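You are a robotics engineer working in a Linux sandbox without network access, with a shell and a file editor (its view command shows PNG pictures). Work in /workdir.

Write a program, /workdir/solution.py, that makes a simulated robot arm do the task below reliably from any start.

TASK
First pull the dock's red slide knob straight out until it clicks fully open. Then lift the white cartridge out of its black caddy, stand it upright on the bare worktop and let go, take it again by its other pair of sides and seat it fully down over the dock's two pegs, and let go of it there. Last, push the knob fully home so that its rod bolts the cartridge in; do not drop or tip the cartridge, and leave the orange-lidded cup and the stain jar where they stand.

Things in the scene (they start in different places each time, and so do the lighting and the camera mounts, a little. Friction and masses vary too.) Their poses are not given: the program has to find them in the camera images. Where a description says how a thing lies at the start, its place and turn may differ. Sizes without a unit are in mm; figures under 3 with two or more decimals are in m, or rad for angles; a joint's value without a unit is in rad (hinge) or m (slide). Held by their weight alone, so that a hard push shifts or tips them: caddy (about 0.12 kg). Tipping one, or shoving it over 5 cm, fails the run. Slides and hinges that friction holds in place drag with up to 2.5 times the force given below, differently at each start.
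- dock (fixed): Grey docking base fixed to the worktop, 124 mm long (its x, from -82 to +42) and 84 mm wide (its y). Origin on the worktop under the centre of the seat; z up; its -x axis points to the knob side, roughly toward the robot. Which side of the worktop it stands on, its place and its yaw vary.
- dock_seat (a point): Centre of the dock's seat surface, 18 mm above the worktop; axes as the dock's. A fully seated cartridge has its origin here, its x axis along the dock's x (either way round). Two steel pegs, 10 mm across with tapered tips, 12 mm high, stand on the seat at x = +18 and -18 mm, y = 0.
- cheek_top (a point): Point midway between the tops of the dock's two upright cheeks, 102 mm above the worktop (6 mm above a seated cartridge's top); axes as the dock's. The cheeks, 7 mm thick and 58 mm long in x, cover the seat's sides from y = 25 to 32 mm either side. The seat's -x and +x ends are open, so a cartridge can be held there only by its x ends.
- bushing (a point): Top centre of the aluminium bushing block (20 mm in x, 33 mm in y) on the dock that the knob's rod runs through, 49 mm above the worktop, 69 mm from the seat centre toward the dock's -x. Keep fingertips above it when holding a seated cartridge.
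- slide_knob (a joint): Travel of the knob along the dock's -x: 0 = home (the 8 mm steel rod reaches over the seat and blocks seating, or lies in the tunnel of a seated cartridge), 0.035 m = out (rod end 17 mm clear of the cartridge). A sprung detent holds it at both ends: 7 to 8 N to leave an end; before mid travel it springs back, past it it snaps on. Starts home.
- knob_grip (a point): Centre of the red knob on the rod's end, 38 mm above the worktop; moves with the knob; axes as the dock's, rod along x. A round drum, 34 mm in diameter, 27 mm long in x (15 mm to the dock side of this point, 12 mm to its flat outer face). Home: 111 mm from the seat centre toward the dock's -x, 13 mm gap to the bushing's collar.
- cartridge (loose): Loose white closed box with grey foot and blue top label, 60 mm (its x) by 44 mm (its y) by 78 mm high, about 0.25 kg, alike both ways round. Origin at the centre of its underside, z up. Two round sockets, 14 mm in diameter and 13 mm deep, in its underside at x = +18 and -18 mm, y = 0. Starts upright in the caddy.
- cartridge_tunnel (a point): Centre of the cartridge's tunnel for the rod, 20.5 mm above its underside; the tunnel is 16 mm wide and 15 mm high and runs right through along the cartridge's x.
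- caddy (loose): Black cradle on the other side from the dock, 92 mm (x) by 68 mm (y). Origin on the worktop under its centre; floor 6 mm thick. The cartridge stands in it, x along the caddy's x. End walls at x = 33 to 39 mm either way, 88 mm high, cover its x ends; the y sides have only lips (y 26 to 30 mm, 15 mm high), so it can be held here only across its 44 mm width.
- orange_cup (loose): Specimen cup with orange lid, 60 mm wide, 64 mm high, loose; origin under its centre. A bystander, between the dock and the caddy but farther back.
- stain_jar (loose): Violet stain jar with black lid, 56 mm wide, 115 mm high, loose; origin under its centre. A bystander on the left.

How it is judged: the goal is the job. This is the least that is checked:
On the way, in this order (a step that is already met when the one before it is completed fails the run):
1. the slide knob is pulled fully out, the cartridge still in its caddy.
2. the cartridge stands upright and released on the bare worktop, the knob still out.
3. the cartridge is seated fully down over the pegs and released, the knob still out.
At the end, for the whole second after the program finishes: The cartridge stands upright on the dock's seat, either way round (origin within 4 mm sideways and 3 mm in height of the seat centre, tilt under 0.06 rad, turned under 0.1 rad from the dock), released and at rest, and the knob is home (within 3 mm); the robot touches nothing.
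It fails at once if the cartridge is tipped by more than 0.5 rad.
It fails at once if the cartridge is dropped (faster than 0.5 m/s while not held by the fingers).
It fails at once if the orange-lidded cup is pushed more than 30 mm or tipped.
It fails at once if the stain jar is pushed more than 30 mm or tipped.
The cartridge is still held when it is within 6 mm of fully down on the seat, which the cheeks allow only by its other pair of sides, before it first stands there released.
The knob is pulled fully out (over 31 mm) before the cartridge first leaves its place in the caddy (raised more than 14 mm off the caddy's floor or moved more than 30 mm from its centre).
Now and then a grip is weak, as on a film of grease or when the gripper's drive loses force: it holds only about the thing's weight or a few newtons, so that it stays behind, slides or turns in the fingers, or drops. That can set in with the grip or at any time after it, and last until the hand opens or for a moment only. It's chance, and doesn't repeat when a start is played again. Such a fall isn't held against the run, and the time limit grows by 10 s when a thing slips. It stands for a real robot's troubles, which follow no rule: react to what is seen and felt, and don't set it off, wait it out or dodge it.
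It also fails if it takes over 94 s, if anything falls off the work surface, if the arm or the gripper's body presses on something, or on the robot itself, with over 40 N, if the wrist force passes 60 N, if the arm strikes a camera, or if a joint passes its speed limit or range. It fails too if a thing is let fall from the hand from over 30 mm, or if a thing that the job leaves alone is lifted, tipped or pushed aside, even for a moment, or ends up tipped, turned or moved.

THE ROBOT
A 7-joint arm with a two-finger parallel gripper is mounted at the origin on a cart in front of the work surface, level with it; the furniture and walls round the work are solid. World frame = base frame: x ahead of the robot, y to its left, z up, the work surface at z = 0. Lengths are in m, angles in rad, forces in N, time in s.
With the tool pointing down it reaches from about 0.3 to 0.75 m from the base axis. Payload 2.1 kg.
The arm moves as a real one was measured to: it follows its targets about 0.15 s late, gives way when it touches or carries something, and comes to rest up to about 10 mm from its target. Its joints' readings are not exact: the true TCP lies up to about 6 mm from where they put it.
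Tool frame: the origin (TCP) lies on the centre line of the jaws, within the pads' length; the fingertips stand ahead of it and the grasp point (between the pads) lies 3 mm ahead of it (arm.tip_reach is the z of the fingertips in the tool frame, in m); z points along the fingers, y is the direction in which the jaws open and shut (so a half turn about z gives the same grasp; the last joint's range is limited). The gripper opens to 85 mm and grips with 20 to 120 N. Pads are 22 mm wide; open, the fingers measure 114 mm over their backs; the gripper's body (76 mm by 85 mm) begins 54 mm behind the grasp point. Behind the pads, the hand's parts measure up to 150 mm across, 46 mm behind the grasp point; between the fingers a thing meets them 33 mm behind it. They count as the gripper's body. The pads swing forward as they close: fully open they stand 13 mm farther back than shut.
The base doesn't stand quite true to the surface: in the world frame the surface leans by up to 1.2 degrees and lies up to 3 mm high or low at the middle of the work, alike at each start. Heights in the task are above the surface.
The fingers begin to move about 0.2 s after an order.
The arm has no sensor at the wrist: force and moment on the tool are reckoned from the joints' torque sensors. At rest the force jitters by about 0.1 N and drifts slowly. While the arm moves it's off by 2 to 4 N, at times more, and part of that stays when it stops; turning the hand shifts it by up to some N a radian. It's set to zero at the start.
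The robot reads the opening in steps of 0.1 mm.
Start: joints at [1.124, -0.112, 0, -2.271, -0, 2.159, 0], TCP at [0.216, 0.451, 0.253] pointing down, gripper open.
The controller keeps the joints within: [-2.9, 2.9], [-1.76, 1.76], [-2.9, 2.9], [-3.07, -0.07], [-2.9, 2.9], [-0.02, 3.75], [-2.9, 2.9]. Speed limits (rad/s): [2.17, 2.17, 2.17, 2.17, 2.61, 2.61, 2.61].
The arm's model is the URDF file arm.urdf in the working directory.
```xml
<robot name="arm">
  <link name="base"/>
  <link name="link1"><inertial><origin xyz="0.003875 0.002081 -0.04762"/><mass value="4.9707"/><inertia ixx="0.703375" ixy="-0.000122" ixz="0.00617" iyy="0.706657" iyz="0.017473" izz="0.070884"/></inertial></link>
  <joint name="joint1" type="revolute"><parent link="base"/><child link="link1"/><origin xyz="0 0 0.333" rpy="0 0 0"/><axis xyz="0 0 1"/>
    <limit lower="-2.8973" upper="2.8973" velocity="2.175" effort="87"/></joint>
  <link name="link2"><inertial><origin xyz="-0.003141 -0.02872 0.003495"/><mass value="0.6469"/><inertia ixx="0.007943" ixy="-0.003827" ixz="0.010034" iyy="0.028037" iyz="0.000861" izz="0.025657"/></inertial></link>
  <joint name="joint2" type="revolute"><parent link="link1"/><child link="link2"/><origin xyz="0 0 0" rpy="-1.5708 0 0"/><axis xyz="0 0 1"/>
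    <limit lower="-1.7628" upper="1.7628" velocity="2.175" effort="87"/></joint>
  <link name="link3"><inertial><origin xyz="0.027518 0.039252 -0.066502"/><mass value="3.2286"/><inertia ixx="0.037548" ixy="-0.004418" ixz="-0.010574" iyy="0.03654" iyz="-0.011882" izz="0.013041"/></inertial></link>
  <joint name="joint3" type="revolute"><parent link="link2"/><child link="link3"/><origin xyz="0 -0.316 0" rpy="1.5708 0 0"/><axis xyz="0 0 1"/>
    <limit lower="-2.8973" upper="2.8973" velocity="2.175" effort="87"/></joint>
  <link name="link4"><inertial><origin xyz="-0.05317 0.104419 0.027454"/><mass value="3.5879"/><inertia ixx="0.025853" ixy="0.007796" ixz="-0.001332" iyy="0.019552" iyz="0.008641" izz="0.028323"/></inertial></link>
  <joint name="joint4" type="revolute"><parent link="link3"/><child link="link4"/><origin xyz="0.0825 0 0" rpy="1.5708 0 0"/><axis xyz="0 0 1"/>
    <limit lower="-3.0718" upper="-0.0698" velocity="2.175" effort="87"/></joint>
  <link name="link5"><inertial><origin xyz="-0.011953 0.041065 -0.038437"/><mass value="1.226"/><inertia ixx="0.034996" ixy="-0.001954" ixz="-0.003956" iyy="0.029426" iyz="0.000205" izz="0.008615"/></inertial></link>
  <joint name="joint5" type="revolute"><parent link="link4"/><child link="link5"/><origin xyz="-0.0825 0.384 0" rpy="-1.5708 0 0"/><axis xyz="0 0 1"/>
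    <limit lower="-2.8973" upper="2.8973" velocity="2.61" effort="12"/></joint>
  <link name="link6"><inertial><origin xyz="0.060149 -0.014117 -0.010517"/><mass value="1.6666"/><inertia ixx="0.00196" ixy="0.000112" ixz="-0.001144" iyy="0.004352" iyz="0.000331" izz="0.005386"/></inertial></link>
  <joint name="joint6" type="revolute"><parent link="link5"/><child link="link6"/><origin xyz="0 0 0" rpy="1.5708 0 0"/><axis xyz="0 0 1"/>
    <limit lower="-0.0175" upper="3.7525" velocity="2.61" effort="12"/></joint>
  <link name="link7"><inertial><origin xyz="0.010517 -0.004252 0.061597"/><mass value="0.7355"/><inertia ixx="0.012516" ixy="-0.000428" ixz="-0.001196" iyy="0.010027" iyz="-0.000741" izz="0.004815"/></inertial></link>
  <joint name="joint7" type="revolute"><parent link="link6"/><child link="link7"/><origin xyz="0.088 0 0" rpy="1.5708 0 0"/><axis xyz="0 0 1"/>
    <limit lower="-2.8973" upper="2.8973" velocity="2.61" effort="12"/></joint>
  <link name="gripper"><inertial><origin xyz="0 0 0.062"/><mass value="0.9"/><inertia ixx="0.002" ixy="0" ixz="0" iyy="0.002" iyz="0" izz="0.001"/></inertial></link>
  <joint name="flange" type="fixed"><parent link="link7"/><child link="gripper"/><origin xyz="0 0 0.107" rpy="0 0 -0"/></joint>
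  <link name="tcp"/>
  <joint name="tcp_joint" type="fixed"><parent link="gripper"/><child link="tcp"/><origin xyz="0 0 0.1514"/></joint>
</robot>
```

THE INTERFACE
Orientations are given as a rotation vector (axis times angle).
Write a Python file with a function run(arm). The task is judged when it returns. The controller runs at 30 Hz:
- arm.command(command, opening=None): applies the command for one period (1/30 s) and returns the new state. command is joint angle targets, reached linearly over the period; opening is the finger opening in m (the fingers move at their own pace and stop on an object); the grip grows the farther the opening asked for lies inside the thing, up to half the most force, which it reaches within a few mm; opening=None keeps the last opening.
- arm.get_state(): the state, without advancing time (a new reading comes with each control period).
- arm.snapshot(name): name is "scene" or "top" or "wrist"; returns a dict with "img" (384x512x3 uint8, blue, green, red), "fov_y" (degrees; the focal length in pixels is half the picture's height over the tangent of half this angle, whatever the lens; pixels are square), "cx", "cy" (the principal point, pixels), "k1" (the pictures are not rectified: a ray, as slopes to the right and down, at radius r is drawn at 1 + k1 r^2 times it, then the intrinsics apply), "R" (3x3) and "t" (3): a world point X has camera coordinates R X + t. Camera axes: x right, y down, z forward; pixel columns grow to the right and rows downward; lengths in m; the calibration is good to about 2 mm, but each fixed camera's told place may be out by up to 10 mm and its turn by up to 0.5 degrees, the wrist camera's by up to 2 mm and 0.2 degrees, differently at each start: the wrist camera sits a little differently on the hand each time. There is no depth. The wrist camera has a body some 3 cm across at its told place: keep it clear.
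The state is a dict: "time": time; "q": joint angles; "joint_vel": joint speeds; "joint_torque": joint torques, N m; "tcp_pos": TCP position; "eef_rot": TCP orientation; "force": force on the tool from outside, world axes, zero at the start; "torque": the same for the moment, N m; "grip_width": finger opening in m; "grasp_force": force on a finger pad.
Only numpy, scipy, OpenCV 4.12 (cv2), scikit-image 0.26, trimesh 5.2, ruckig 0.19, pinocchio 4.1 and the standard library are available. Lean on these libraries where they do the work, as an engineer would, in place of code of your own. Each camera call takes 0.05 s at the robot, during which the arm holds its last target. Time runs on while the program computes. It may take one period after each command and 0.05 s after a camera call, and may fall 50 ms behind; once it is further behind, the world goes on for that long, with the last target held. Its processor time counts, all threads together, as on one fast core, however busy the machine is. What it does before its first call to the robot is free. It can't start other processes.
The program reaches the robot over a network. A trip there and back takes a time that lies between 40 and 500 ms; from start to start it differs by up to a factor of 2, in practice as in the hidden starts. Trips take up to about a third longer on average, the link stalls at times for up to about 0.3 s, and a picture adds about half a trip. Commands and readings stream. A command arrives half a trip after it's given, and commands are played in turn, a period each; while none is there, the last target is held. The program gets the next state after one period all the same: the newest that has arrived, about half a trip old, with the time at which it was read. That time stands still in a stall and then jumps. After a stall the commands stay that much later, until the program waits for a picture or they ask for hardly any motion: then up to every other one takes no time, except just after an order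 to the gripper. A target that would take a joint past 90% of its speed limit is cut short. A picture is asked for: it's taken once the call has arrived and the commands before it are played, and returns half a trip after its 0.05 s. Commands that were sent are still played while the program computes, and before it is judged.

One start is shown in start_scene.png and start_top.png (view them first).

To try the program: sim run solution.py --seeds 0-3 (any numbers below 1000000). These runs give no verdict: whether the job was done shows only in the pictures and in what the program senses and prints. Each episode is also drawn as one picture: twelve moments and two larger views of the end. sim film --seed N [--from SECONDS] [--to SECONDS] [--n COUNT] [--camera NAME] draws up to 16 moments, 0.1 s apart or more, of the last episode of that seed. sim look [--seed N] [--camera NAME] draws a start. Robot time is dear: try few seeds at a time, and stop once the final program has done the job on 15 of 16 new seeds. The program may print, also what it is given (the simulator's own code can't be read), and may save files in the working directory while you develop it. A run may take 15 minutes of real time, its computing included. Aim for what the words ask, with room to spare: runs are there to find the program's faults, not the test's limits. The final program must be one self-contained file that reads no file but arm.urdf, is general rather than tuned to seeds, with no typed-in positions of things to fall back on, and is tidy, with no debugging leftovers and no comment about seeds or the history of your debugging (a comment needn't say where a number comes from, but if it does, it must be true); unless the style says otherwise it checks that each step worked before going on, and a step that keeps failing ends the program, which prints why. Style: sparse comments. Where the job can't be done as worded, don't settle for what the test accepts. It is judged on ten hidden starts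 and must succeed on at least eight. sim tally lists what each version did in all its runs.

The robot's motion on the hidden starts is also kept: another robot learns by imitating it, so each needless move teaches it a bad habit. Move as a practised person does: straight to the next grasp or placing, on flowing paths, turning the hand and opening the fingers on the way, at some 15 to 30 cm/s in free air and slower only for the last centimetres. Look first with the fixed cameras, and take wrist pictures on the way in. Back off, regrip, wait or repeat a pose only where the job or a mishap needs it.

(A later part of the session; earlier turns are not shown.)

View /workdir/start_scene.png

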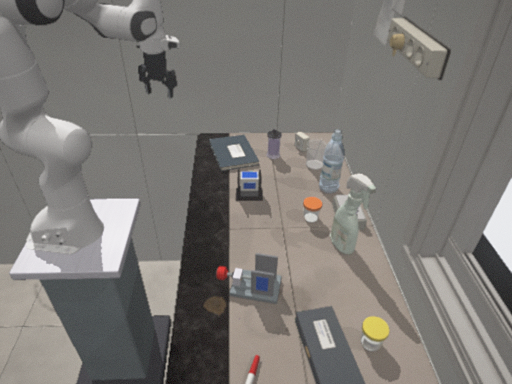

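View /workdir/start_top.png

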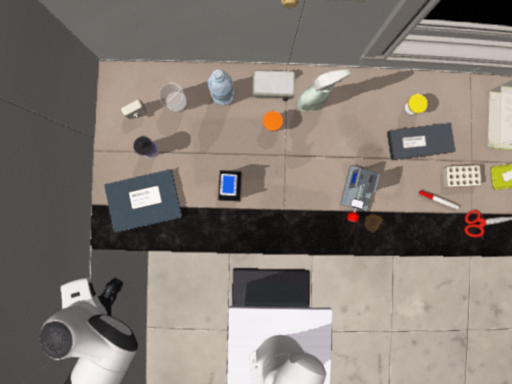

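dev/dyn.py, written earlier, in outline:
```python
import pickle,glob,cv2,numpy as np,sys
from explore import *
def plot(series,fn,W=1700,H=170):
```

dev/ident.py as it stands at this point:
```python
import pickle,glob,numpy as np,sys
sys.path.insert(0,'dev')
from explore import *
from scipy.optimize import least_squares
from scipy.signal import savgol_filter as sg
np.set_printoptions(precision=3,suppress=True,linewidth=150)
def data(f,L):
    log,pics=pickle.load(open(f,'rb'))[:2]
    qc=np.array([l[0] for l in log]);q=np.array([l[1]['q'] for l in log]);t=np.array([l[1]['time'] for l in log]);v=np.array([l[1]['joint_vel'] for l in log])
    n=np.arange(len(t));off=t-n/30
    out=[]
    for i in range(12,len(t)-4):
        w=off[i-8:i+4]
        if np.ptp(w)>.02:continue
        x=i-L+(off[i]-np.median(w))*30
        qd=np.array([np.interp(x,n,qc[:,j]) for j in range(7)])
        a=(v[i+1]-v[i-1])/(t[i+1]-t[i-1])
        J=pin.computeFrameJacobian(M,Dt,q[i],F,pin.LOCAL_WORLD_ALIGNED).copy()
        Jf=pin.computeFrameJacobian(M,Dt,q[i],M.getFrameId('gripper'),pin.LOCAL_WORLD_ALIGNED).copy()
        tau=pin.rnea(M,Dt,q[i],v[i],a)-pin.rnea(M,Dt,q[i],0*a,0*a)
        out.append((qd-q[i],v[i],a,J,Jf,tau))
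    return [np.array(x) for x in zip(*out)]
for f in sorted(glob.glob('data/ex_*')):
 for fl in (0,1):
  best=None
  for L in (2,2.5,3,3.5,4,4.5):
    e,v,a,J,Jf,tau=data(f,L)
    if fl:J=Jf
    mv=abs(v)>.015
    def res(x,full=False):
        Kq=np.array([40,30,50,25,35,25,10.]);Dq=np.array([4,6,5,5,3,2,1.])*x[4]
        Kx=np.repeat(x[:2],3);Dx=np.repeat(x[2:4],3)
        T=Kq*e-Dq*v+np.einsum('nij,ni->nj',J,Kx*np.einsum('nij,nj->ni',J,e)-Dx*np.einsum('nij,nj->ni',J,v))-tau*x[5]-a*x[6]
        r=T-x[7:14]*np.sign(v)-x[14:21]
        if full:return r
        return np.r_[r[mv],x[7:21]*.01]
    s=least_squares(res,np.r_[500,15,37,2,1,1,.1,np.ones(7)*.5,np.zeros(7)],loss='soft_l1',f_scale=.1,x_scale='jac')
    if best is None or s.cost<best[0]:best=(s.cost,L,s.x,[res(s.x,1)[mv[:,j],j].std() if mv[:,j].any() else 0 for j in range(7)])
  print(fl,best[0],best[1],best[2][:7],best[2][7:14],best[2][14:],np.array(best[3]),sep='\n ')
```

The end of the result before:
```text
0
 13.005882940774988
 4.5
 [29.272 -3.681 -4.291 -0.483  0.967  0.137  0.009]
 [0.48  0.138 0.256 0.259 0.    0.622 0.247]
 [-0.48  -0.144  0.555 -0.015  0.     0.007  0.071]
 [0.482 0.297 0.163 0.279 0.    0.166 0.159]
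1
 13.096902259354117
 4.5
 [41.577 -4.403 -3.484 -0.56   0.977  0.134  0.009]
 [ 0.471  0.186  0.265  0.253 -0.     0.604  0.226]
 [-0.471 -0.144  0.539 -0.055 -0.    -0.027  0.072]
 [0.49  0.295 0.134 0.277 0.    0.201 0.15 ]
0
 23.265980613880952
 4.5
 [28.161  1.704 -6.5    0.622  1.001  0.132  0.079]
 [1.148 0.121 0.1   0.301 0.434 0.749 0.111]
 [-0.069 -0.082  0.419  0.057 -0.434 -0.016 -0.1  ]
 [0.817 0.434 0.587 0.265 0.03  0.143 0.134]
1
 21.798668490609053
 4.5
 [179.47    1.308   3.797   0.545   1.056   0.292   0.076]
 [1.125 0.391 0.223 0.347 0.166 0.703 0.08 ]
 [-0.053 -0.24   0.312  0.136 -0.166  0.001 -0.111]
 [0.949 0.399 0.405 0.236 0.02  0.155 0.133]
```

```bash
cd /workdir; cat > dev/ident2.py <<'E'
import pickle,glob,numpy as np,sys
sys.path.insert(0,'dev')
src=open('dev/ident.py').read().split('for f in sorted')[0];exec(src)
from dyn import plot
f=sorted(glob.glob('data/ex_*'))
for ff in f:
 for L in (2.5,3,3.5,4):
  e,v,a,J,Jf,tau=data(ff,L);J=Jf
  for kx in (400,750,1100):
    Kq=np.array([40,30,50,25,35,25,10.]);Dq=np.array([4,6,5,5,3,2,1.])
    Kx=np.repeat([kx,15],3);Dx=np.repeat([37,2],3)
    T=Kq*e-Dq*v+np.einsum('nij,ni->nj',J,Kx*np.einsum('nij,nj->ni',J,e)-Dx*np.einsum('nij,nj->ni',J,v))-tau
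    o=[]
    for j in (0,1,3,5,6):
        m=abs(v[:,j])>.012;A=np.c_[np.sign(v[m,j]),v[m,j],a[m,j],np.ones(m.sum())];c=np.linalg.lstsq(A,T[m,j])[0];o.append(np.r_[c[[0,1,3]],(A@c-T[m,j]).std()])
    print(L,kx,*o)
    if L==3 and kx==750:plot([('j%d'%(j+1),np.arange(len(T))/30,[np.clip(T[:,j],-3,3),np.clip(v[:,j]*30,-1,1)]) for j in range(7)],'pics/d0.png',H=220)
E
python dev/ident2.py
```

View /workdir/pics/d0.png

```text
2.5 400 [ 0.539  5.39  -0.539  1.11 ] [ 1.265 -1.5   -0.45   0.445] [0.292 1.663 0.427 0.357] [0.934 1.299 0.183 0.142] [0.633 1.216 0.081 0.324]
2.5 750 [ 0.885 15.93  -0.885  0.755] [ 2.036  4.02  -0.998  1.006] [1.509 3.704 0.642 0.74 ] [0.797 0.239 0.363 0.158] [0.633 1.216 0.081 0.324]
2.5 1100 [ 1.23  26.471 -1.23   1.122] [ 2.808  9.54  -1.547  2.205] [2.726 5.744 0.856 1.684] [ 0.66  -0.82   0.544  0.387] [0.633 1.216 0.081 0.324]
3 400 [ 0.418  3.516 -0.418  1.043] [ 1.145 -2.119 -0.426  0.539] [0.142 1.194 0.42  0.464] [0.933 1.183 0.17  0.154] [0.595 0.885 0.033 0.292]
3 750 [ 0.724 12.802 -0.724  0.84 ] [ 1.833  3.083 -0.95   0.694] [1.234 3.106 0.631 0.512] [0.802 0.256 0.342 0.125] [0.595 0.885 0.033 0.292]
3 1100 [ 1.031 22.089 -1.031  1.207] [ 2.521  8.286 -1.473  1.738] [2.326 5.019 0.843 1.325] [ 0.671 -0.671  0.514  0.334] [0.595 0.885 0.033 0.292]
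3.5 400 [ 0.298  1.611 -0.298  0.993] [ 1.041 -2.909 -0.398  0.681] [-0.016  0.7    0.417  0.591] [0.934 1.049 0.158 0.168] [ 0.565  0.54  -0.019  0.268]
3.5 750 [ 0.569  9.613 -0.569  0.933] [ 1.656  1.862 -0.893  0.419] [0.944 2.478 0.628 0.32 ] [0.809 0.274 0.321 0.097] [ 0.565  0.54  -0.019  0.268]
3.5 1100 [ 0.839 17.614 -0.839  1.307] [ 2.272  6.633 -1.388  1.274] [1.903 4.257 0.839 0.961] [ 0.684 -0.5    0.483  0.281] [ 0.565  0.54  -0.019  0.268]
4 400 [ 0.178 -0.299 -0.178  0.962] [ 0.942 -3.728 -0.369  0.837] [-0.174  0.199  0.415  0.724] [0.936 0.912 0.146 0.183] [ 0.535  0.194 -0.071  0.253]
4 750 [ 0.413  6.413 -0.413  1.035] [ 1.488  0.591 -0.836  0.31 ] [0.654 1.84  0.626 0.292] [0.817 0.293 0.299 0.08 ] [ 0.535  0.194 -0.071  0.253]
4 1100 [ 0.648 13.125 -0.648  1.425] [ 2.033  4.911 -1.303  0.844] [1.481 3.48  0.837 0.627] [ 0.697 -0.327  0.453  0.233] [ 0.535  0.194 -0.071  0.253]
2.5 400 [0.546 8.016 0.145 1.33 ] [ 1.259  0.601 -0.525  0.547] [0.36  2.605 0.583 0.462] [0.972 1.408 0.152 0.155] [0.278 1.749 0.104 0.773]
2.5 750 [ 1.828 17.65   1.524  2.928] [ 2.942  1.335 -0.899  1.488] [1.6   5.788 0.785 1.166] [0.779 1.054 0.491 0.575] [0.278 1.749 0.104 0.773]
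2.5 1100 [ 3.109 27.283  2.903  4.733] [ 4.626  2.068 -1.273  3.162] [2.841 8.971 0.986 2.229] [0.586 0.7   0.831 1.14 ] [0.278 1.749 0.104 0.773]
3 400 [ 0.403  5.907 -0.065  0.994] [ 1.047  0.449 -0.508  0.621] [0.22  2.004 0.563 0.463] [0.974 1.222 0.126 0.156] [0.285 1.384 0.065 0.603]
3 750 [ 1.515 14.498  1.128  2.235] [ 2.559  1.342 -0.861  1.121] [1.348 4.95  0.751 0.92 ] [0.792 0.903 0.438 0.461] [0.285 1.384 0.065 0.603]
3 1100 [ 2.627 23.089  2.32   3.769] [ 4.072  2.234 -1.215  2.617] [2.475 7.895 0.94  1.857] [0.609 0.584 0.749 0.973] [0.285 1.384 0.065 0.603]
3.5 400 [ 0.28   3.742 -0.281  0.807] [ 0.836  0.232 -0.491  0.762] [0.071 1.377 0.551 0.515] [0.978 1.019 0.101 0.18 ] [0.307 0.994 0.034 0.432]
3.5 750 [ 1.232 11.263  0.72   1.598] [ 2.177  1.25  -0.827  0.753] [1.077 4.078 0.733 0.684] [0.805 0.762 0.386 0.349] [0.307 0.994 0.034 0.432]
3.5 1100 [ 2.183 18.783  1.721  2.857] [ 3.519  2.269 -1.163  2.049] [2.084 6.778 0.914 1.478] [0.632 0.505 0.67  0.807] [0.307 0.994 0.034 0.432]
4 400 [ 0.157  1.579 -0.495  0.863] [ 0.626  0.003 -0.474  0.927] [-0.078  0.741  0.54   0.598] [0.983 0.816 0.075 0.218] [0.33  0.603 0.002 0.264]
4 750 [0.947 8.03  0.316 1.072] [ 1.797  1.142 -0.793  0.437] [0.808 3.192 0.715 0.484] [0.819 0.622 0.333 0.24 ] [0.33  0.603 0.002 0.264]
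4 1100 [ 1.738 14.481  1.127  2.011] [ 2.968  2.281 -1.112  1.496] [1.693 5.643 0.89  1.109] [0.656 0.428 0.591 0.645] [0.33  0.603 0.002 0.264]
```

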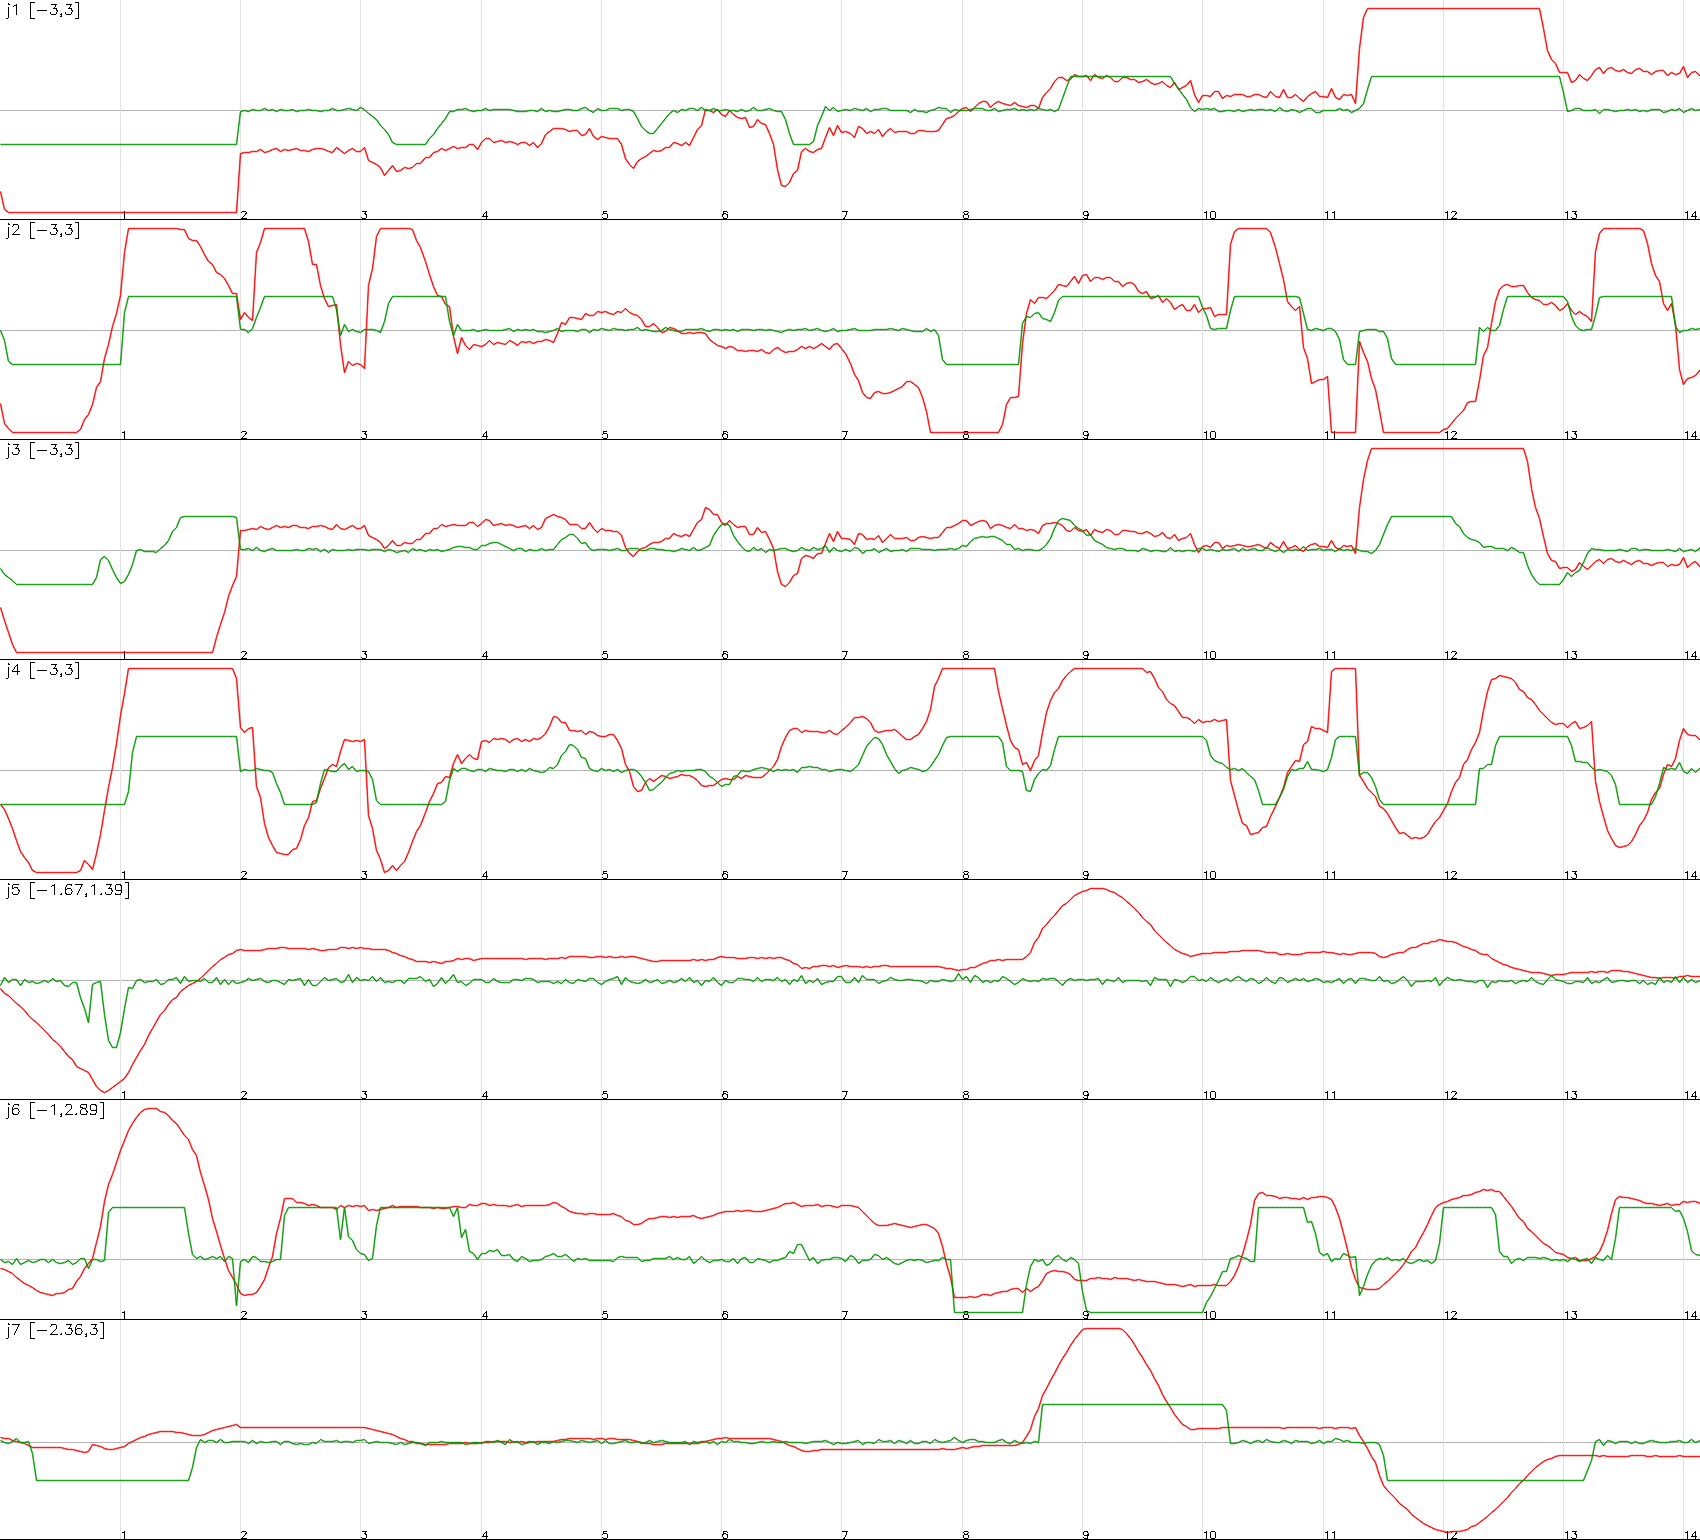

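```bash
cd /workdir; cat > dev/ident3.py <<'E'
import pickle,glob,numpy as np,sys
sys.path.insert(0,'dev')
src=open('dev/ident.py').read().split('for f in sorted')[0];exec(src)
f=sorted(glob.glob('data/ex_*'))
for ff in f:
 for L in (4,4.5,5,5.5):
  e,v,a,J,Jf,tau=data(ff,L);J=Jf
  for kx in (650,750,850):
    Kq=np.array([40,30,50,25,35,25,10.]);Dq=np.array([4,6,5,5,3,2,1.])
    Kx=np.repeat([kx,15],3);Dx=np.repeat([37,2],3)
    T=Kq*e-Dq*v+np.einsum('nij,ni->nj',J,Kx*np.einsum('nij,nj->ni',J,e)-Dx*np.einsum('nij,nj->ni',J,v))-tau
    o=[]
    for j in (0,1,2,3,5,6):
        m=(abs(v[:,j])>.008)&(abs(v[:,:6]).max(1)<.35);A=np.c_[np.sign(v[m,j]),v[m,j],a[m,j],np.ones(m.sum())];c=np.linalg.lstsq(A,T[m,j])[0];o.append(np.r_[c[[0,1,3]],(A@c-T[m,j]).std()].round(2))
    print(L,kx,*o)
E
python dev/ident3.py
```

```text
4 650 [ 0.39  4.09 -0.39  0.52] [ 1.3  -0.88 -0.79  0.33] [  1.15 -17.62   0.01   0.45] [0.41 0.99 0.6  0.28] [0.85 0.4  0.27 0.09] [ 0.41  0.21 -0.02  0.1 ]
4 750 [ 0.42  6.4  -0.42  0.51] [ 1.48  0.72 -0.92  0.26] [ 1.36 -8.08 -0.33  0.46] [0.62 1.68 0.64 0.2 ] [0.83 0.12 0.3  0.09] [ 0.41  0.21 -0.02  0.1 ]
4 850 [ 0.45  8.71 -0.45  0.51] [ 1.66  2.31 -1.05  0.32] [ 1.58  1.45 -0.67  0.49] [0.82 2.38 0.68 0.23] [ 0.82 -0.16  0.34  0.09] [ 0.41  0.21 -0.02  0.1 ]
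4.5 650 [ 0.29  1.03 -0.29  0.53] [ 1.1  -2.49 -0.72  0.53] [  0.88 -27.78   0.45   0.42] [0.19 0.05 0.64 0.45] [0.85 0.42 0.27 0.1 ] [ 0.42 -0.18 -0.05  0.1 ]
4.5 750 [ 0.32  2.88 -0.32  0.53] [ 1.25 -1.1  -0.85  0.41] [  1.07 -20.21   0.18   0.42] [0.36 0.66 0.69 0.35] [0.84 0.19 0.3  0.09] [ 0.42 -0.18 -0.05  0.1 ]
4.5 850 [ 0.34  4.73 -0.34  0.53] [ 1.4   0.29 -0.97  0.34] [  1.25 -12.65  -0.09   0.44] [0.54 1.27 0.74 0.27] [ 0.82 -0.04  0.33  0.09] [ 0.42 -0.18 -0.05  0.1 ]
5 650 [ 0.19 -2.04 -0.19  0.55] [ 0.9  -4.14 -0.66  0.75] [  0.62 -37.85   0.89   0.42] [-0.03 -0.88  0.69  0.63] [0.85 0.43 0.26 0.1 ] [ 0.42 -0.56 -0.07  0.11]
5 750 [ 0.21 -0.65 -0.21  0.55] [ 1.03 -2.96 -0.77  0.66] [  0.78 -32.23   0.69   0.42] [ 0.11 -0.37  0.74  0.56] [0.84 0.26 0.3  0.09] [ 0.42 -0.56 -0.07  0.11]
5 850 [ 0.24  0.74 -0.24  0.57] [ 1.15 -1.78 -0.88  0.58] [  0.93 -26.61   0.49   0.43] [0.25 0.15 0.8  0.48] [0.83 0.09 0.33 0.09] [ 0.42 -0.56 -0.07  0.11]
5.5 650 [ 0.1  -5.08 -0.1   0.58] [ 0.75 -6.12 -0.59  0.98] [  0.41 -48.29   1.29   0.45] [-0.25 -1.85  0.75  0.83] [0.85 0.45 0.26 0.11] [ 0.43 -0.95 -0.1   0.13]
5.5 750 [ 0.12 -4.15 -0.12  0.59] [ 0.85 -5.19 -0.69  0.92] [  0.54 -44.66   1.15   0.45] [-0.14 -1.43  0.81  0.78] [0.84 0.34 0.29 0.1 ] [ 0.43 -0.95 -0.1   0.13]
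5.5 850 [ 0.13 -3.22 -0.13  0.61] [ 0.96 -4.26 -0.8   0.86] [  0.67 -41.03   1.01   0.46] [-0.03 -1.01  0.87  0.73] [0.83 0.24 0.32 0.1 ] [ 0.43 -0.95 -0.1   0.13]
4 650 [ 0.84  6.31 -0.04  0.44] [ 1.76 -0.48 -0.9   0.24] [-0.14 29.05  0.36  0.45] [0.66 1.59 0.53 0.18] [0.83 0.51 0.22 0.06] [ 0.42  0.54 -0.02  0.07]
4 750 [0.92 8.79 0.04 0.53] [ 1.9   1.73 -0.95  0.38] [-0.58 56.59  0.57  0.73] [0.91 2.13 0.53 0.27] [0.81 0.18 0.26 0.07] [ 0.42  0.54 -0.02  0.07]
4 850 [ 1.01 11.27  0.11  0.63] [ 2.05  3.95 -1.    0.6 ] [-1.03 84.12  0.78  1.03] [1.16 2.67 0.54 0.45] [ 0.79 -0.16  0.29  0.08] [ 0.42  0.54 -0.02  0.07]
4.5 650 [ 0.9   1.04 -0.08  0.26] [ 1.59 -2.52 -0.9   0.36] [ 0.56 -6.28  0.15  0.28] [0.42 0.79 0.6  0.28] [0.84 0.53 0.22 0.07] [ 0.39  0.15 -0.01  0.03]
4.5 750 [ 0.99  2.96 -0.01  0.33] [ 1.71 -0.58 -0.95  0.27] [ 0.21 16.4   0.33  0.24] [0.64 1.27 0.61 0.19] [0.82 0.25 0.25 0.07] [ 0.39  0.15 -0.01  0.03]
4.5 850 [1.07 4.88 0.05 0.41] [ 1.84  1.36 -1.    0.34] [-0.15 39.08  0.5   0.42] [0.86 1.75 0.63 0.23] [ 0.8  -0.04  0.28  0.08] [ 0.39  0.15 -0.01  0.03]
5 650 [ 0.97 -4.22 -0.11  0.19] [ 1.42 -4.6  -0.89  0.61] [  1.25 -40.7   -0.06   0.7 ] [ 0.19 -0.01  0.67  0.48] [0.84 0.55 0.21 0.08] [ 0.37 -0.23 -0.    0.02]
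5 750 [ 1.04 -2.86 -0.06  0.23] [ 1.53 -2.94 -0.94  0.48] [  0.98 -22.74   0.08   0.53] [0.37 0.41 0.69 0.36] [0.83 0.32 0.25 0.08] [ 0.37 -0.23 -0.    0.02]
5 850 [ 1.12 -1.5  -0.01  0.28] [ 1.64 -1.28 -0.99  0.4 ] [ 0.71 -4.79  0.22  0.37] [0.55 0.82 0.72 0.27] [0.81 0.09 0.28 0.08] [ 0.37 -0.23 -0.    0.02]
5.5 650 [ 1.03 -9.51 -0.13  0.29] [ 1.31 -7.11 -0.88  0.87] [  1.91 -72.27  -0.28   1.19] [-0.04 -0.91  0.76  0.69] [0.85 0.58 0.21 0.09] [ 0.36 -0.63  0.01  0.05]
5.5 750 [ 1.11 -8.71 -0.09  0.29] [ 1.4  -5.78 -0.94  0.78] [  1.72 -58.64  -0.19   1.07] [ 0.11 -0.57  0.8   0.6 ] [0.84 0.41 0.24 0.08] [ 0.36 -0.63  0.01  0.05]
5.5 850 [ 1.18 -7.91 -0.05  0.31] [ 1.49 -4.46 -1.    0.69] [  1.53 -45.02  -0.09   0.95] [ 0.26 -0.23  0.84  0.52] [0.82 0.23 0.27 0.09] [ 0.36 -0.63  0.01  0.05]
```

```bash
cd /workdir; cat > dev/v3.py <<'E'
import pickle,glob,cv2,numpy as np
R=[]
for k,f in enumerate(sorted(glob.glob('data/ex_*'))):
    log,pics=pickle.load(open(f,'rb'))
    W=[p['img'] for p in pics if p['name']=='wrist']
    for i,(x,y) in zip((2,6),[((120,140),(70,140)),((165,135),(20,90))][k]):
        im=W[i][y:y+210,x:x+(150 if i==2 else 290)].astype(np.float32)
        c=(im[...,0]-im[...,2])/(im[...,0]+im[...,2]+8)
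        a=np.clip(im/np.percentile(im,98),0,1)*255
        R.append(np.vstack([a,np.repeat(np.clip(128+c*700,0,255)[...,None],3,2)]))
    cv2.imwrite('pics/z%d.png'%k,cv2.resize(np.hstack(R[-2:]).astype(np.uint8),None,fx=4,fy=4,interpolation=cv2.INTER_CUBIC))
E
python dev/v3.py
```

View /workdir/pics/z0.png

View /workdir/pics/z1.png

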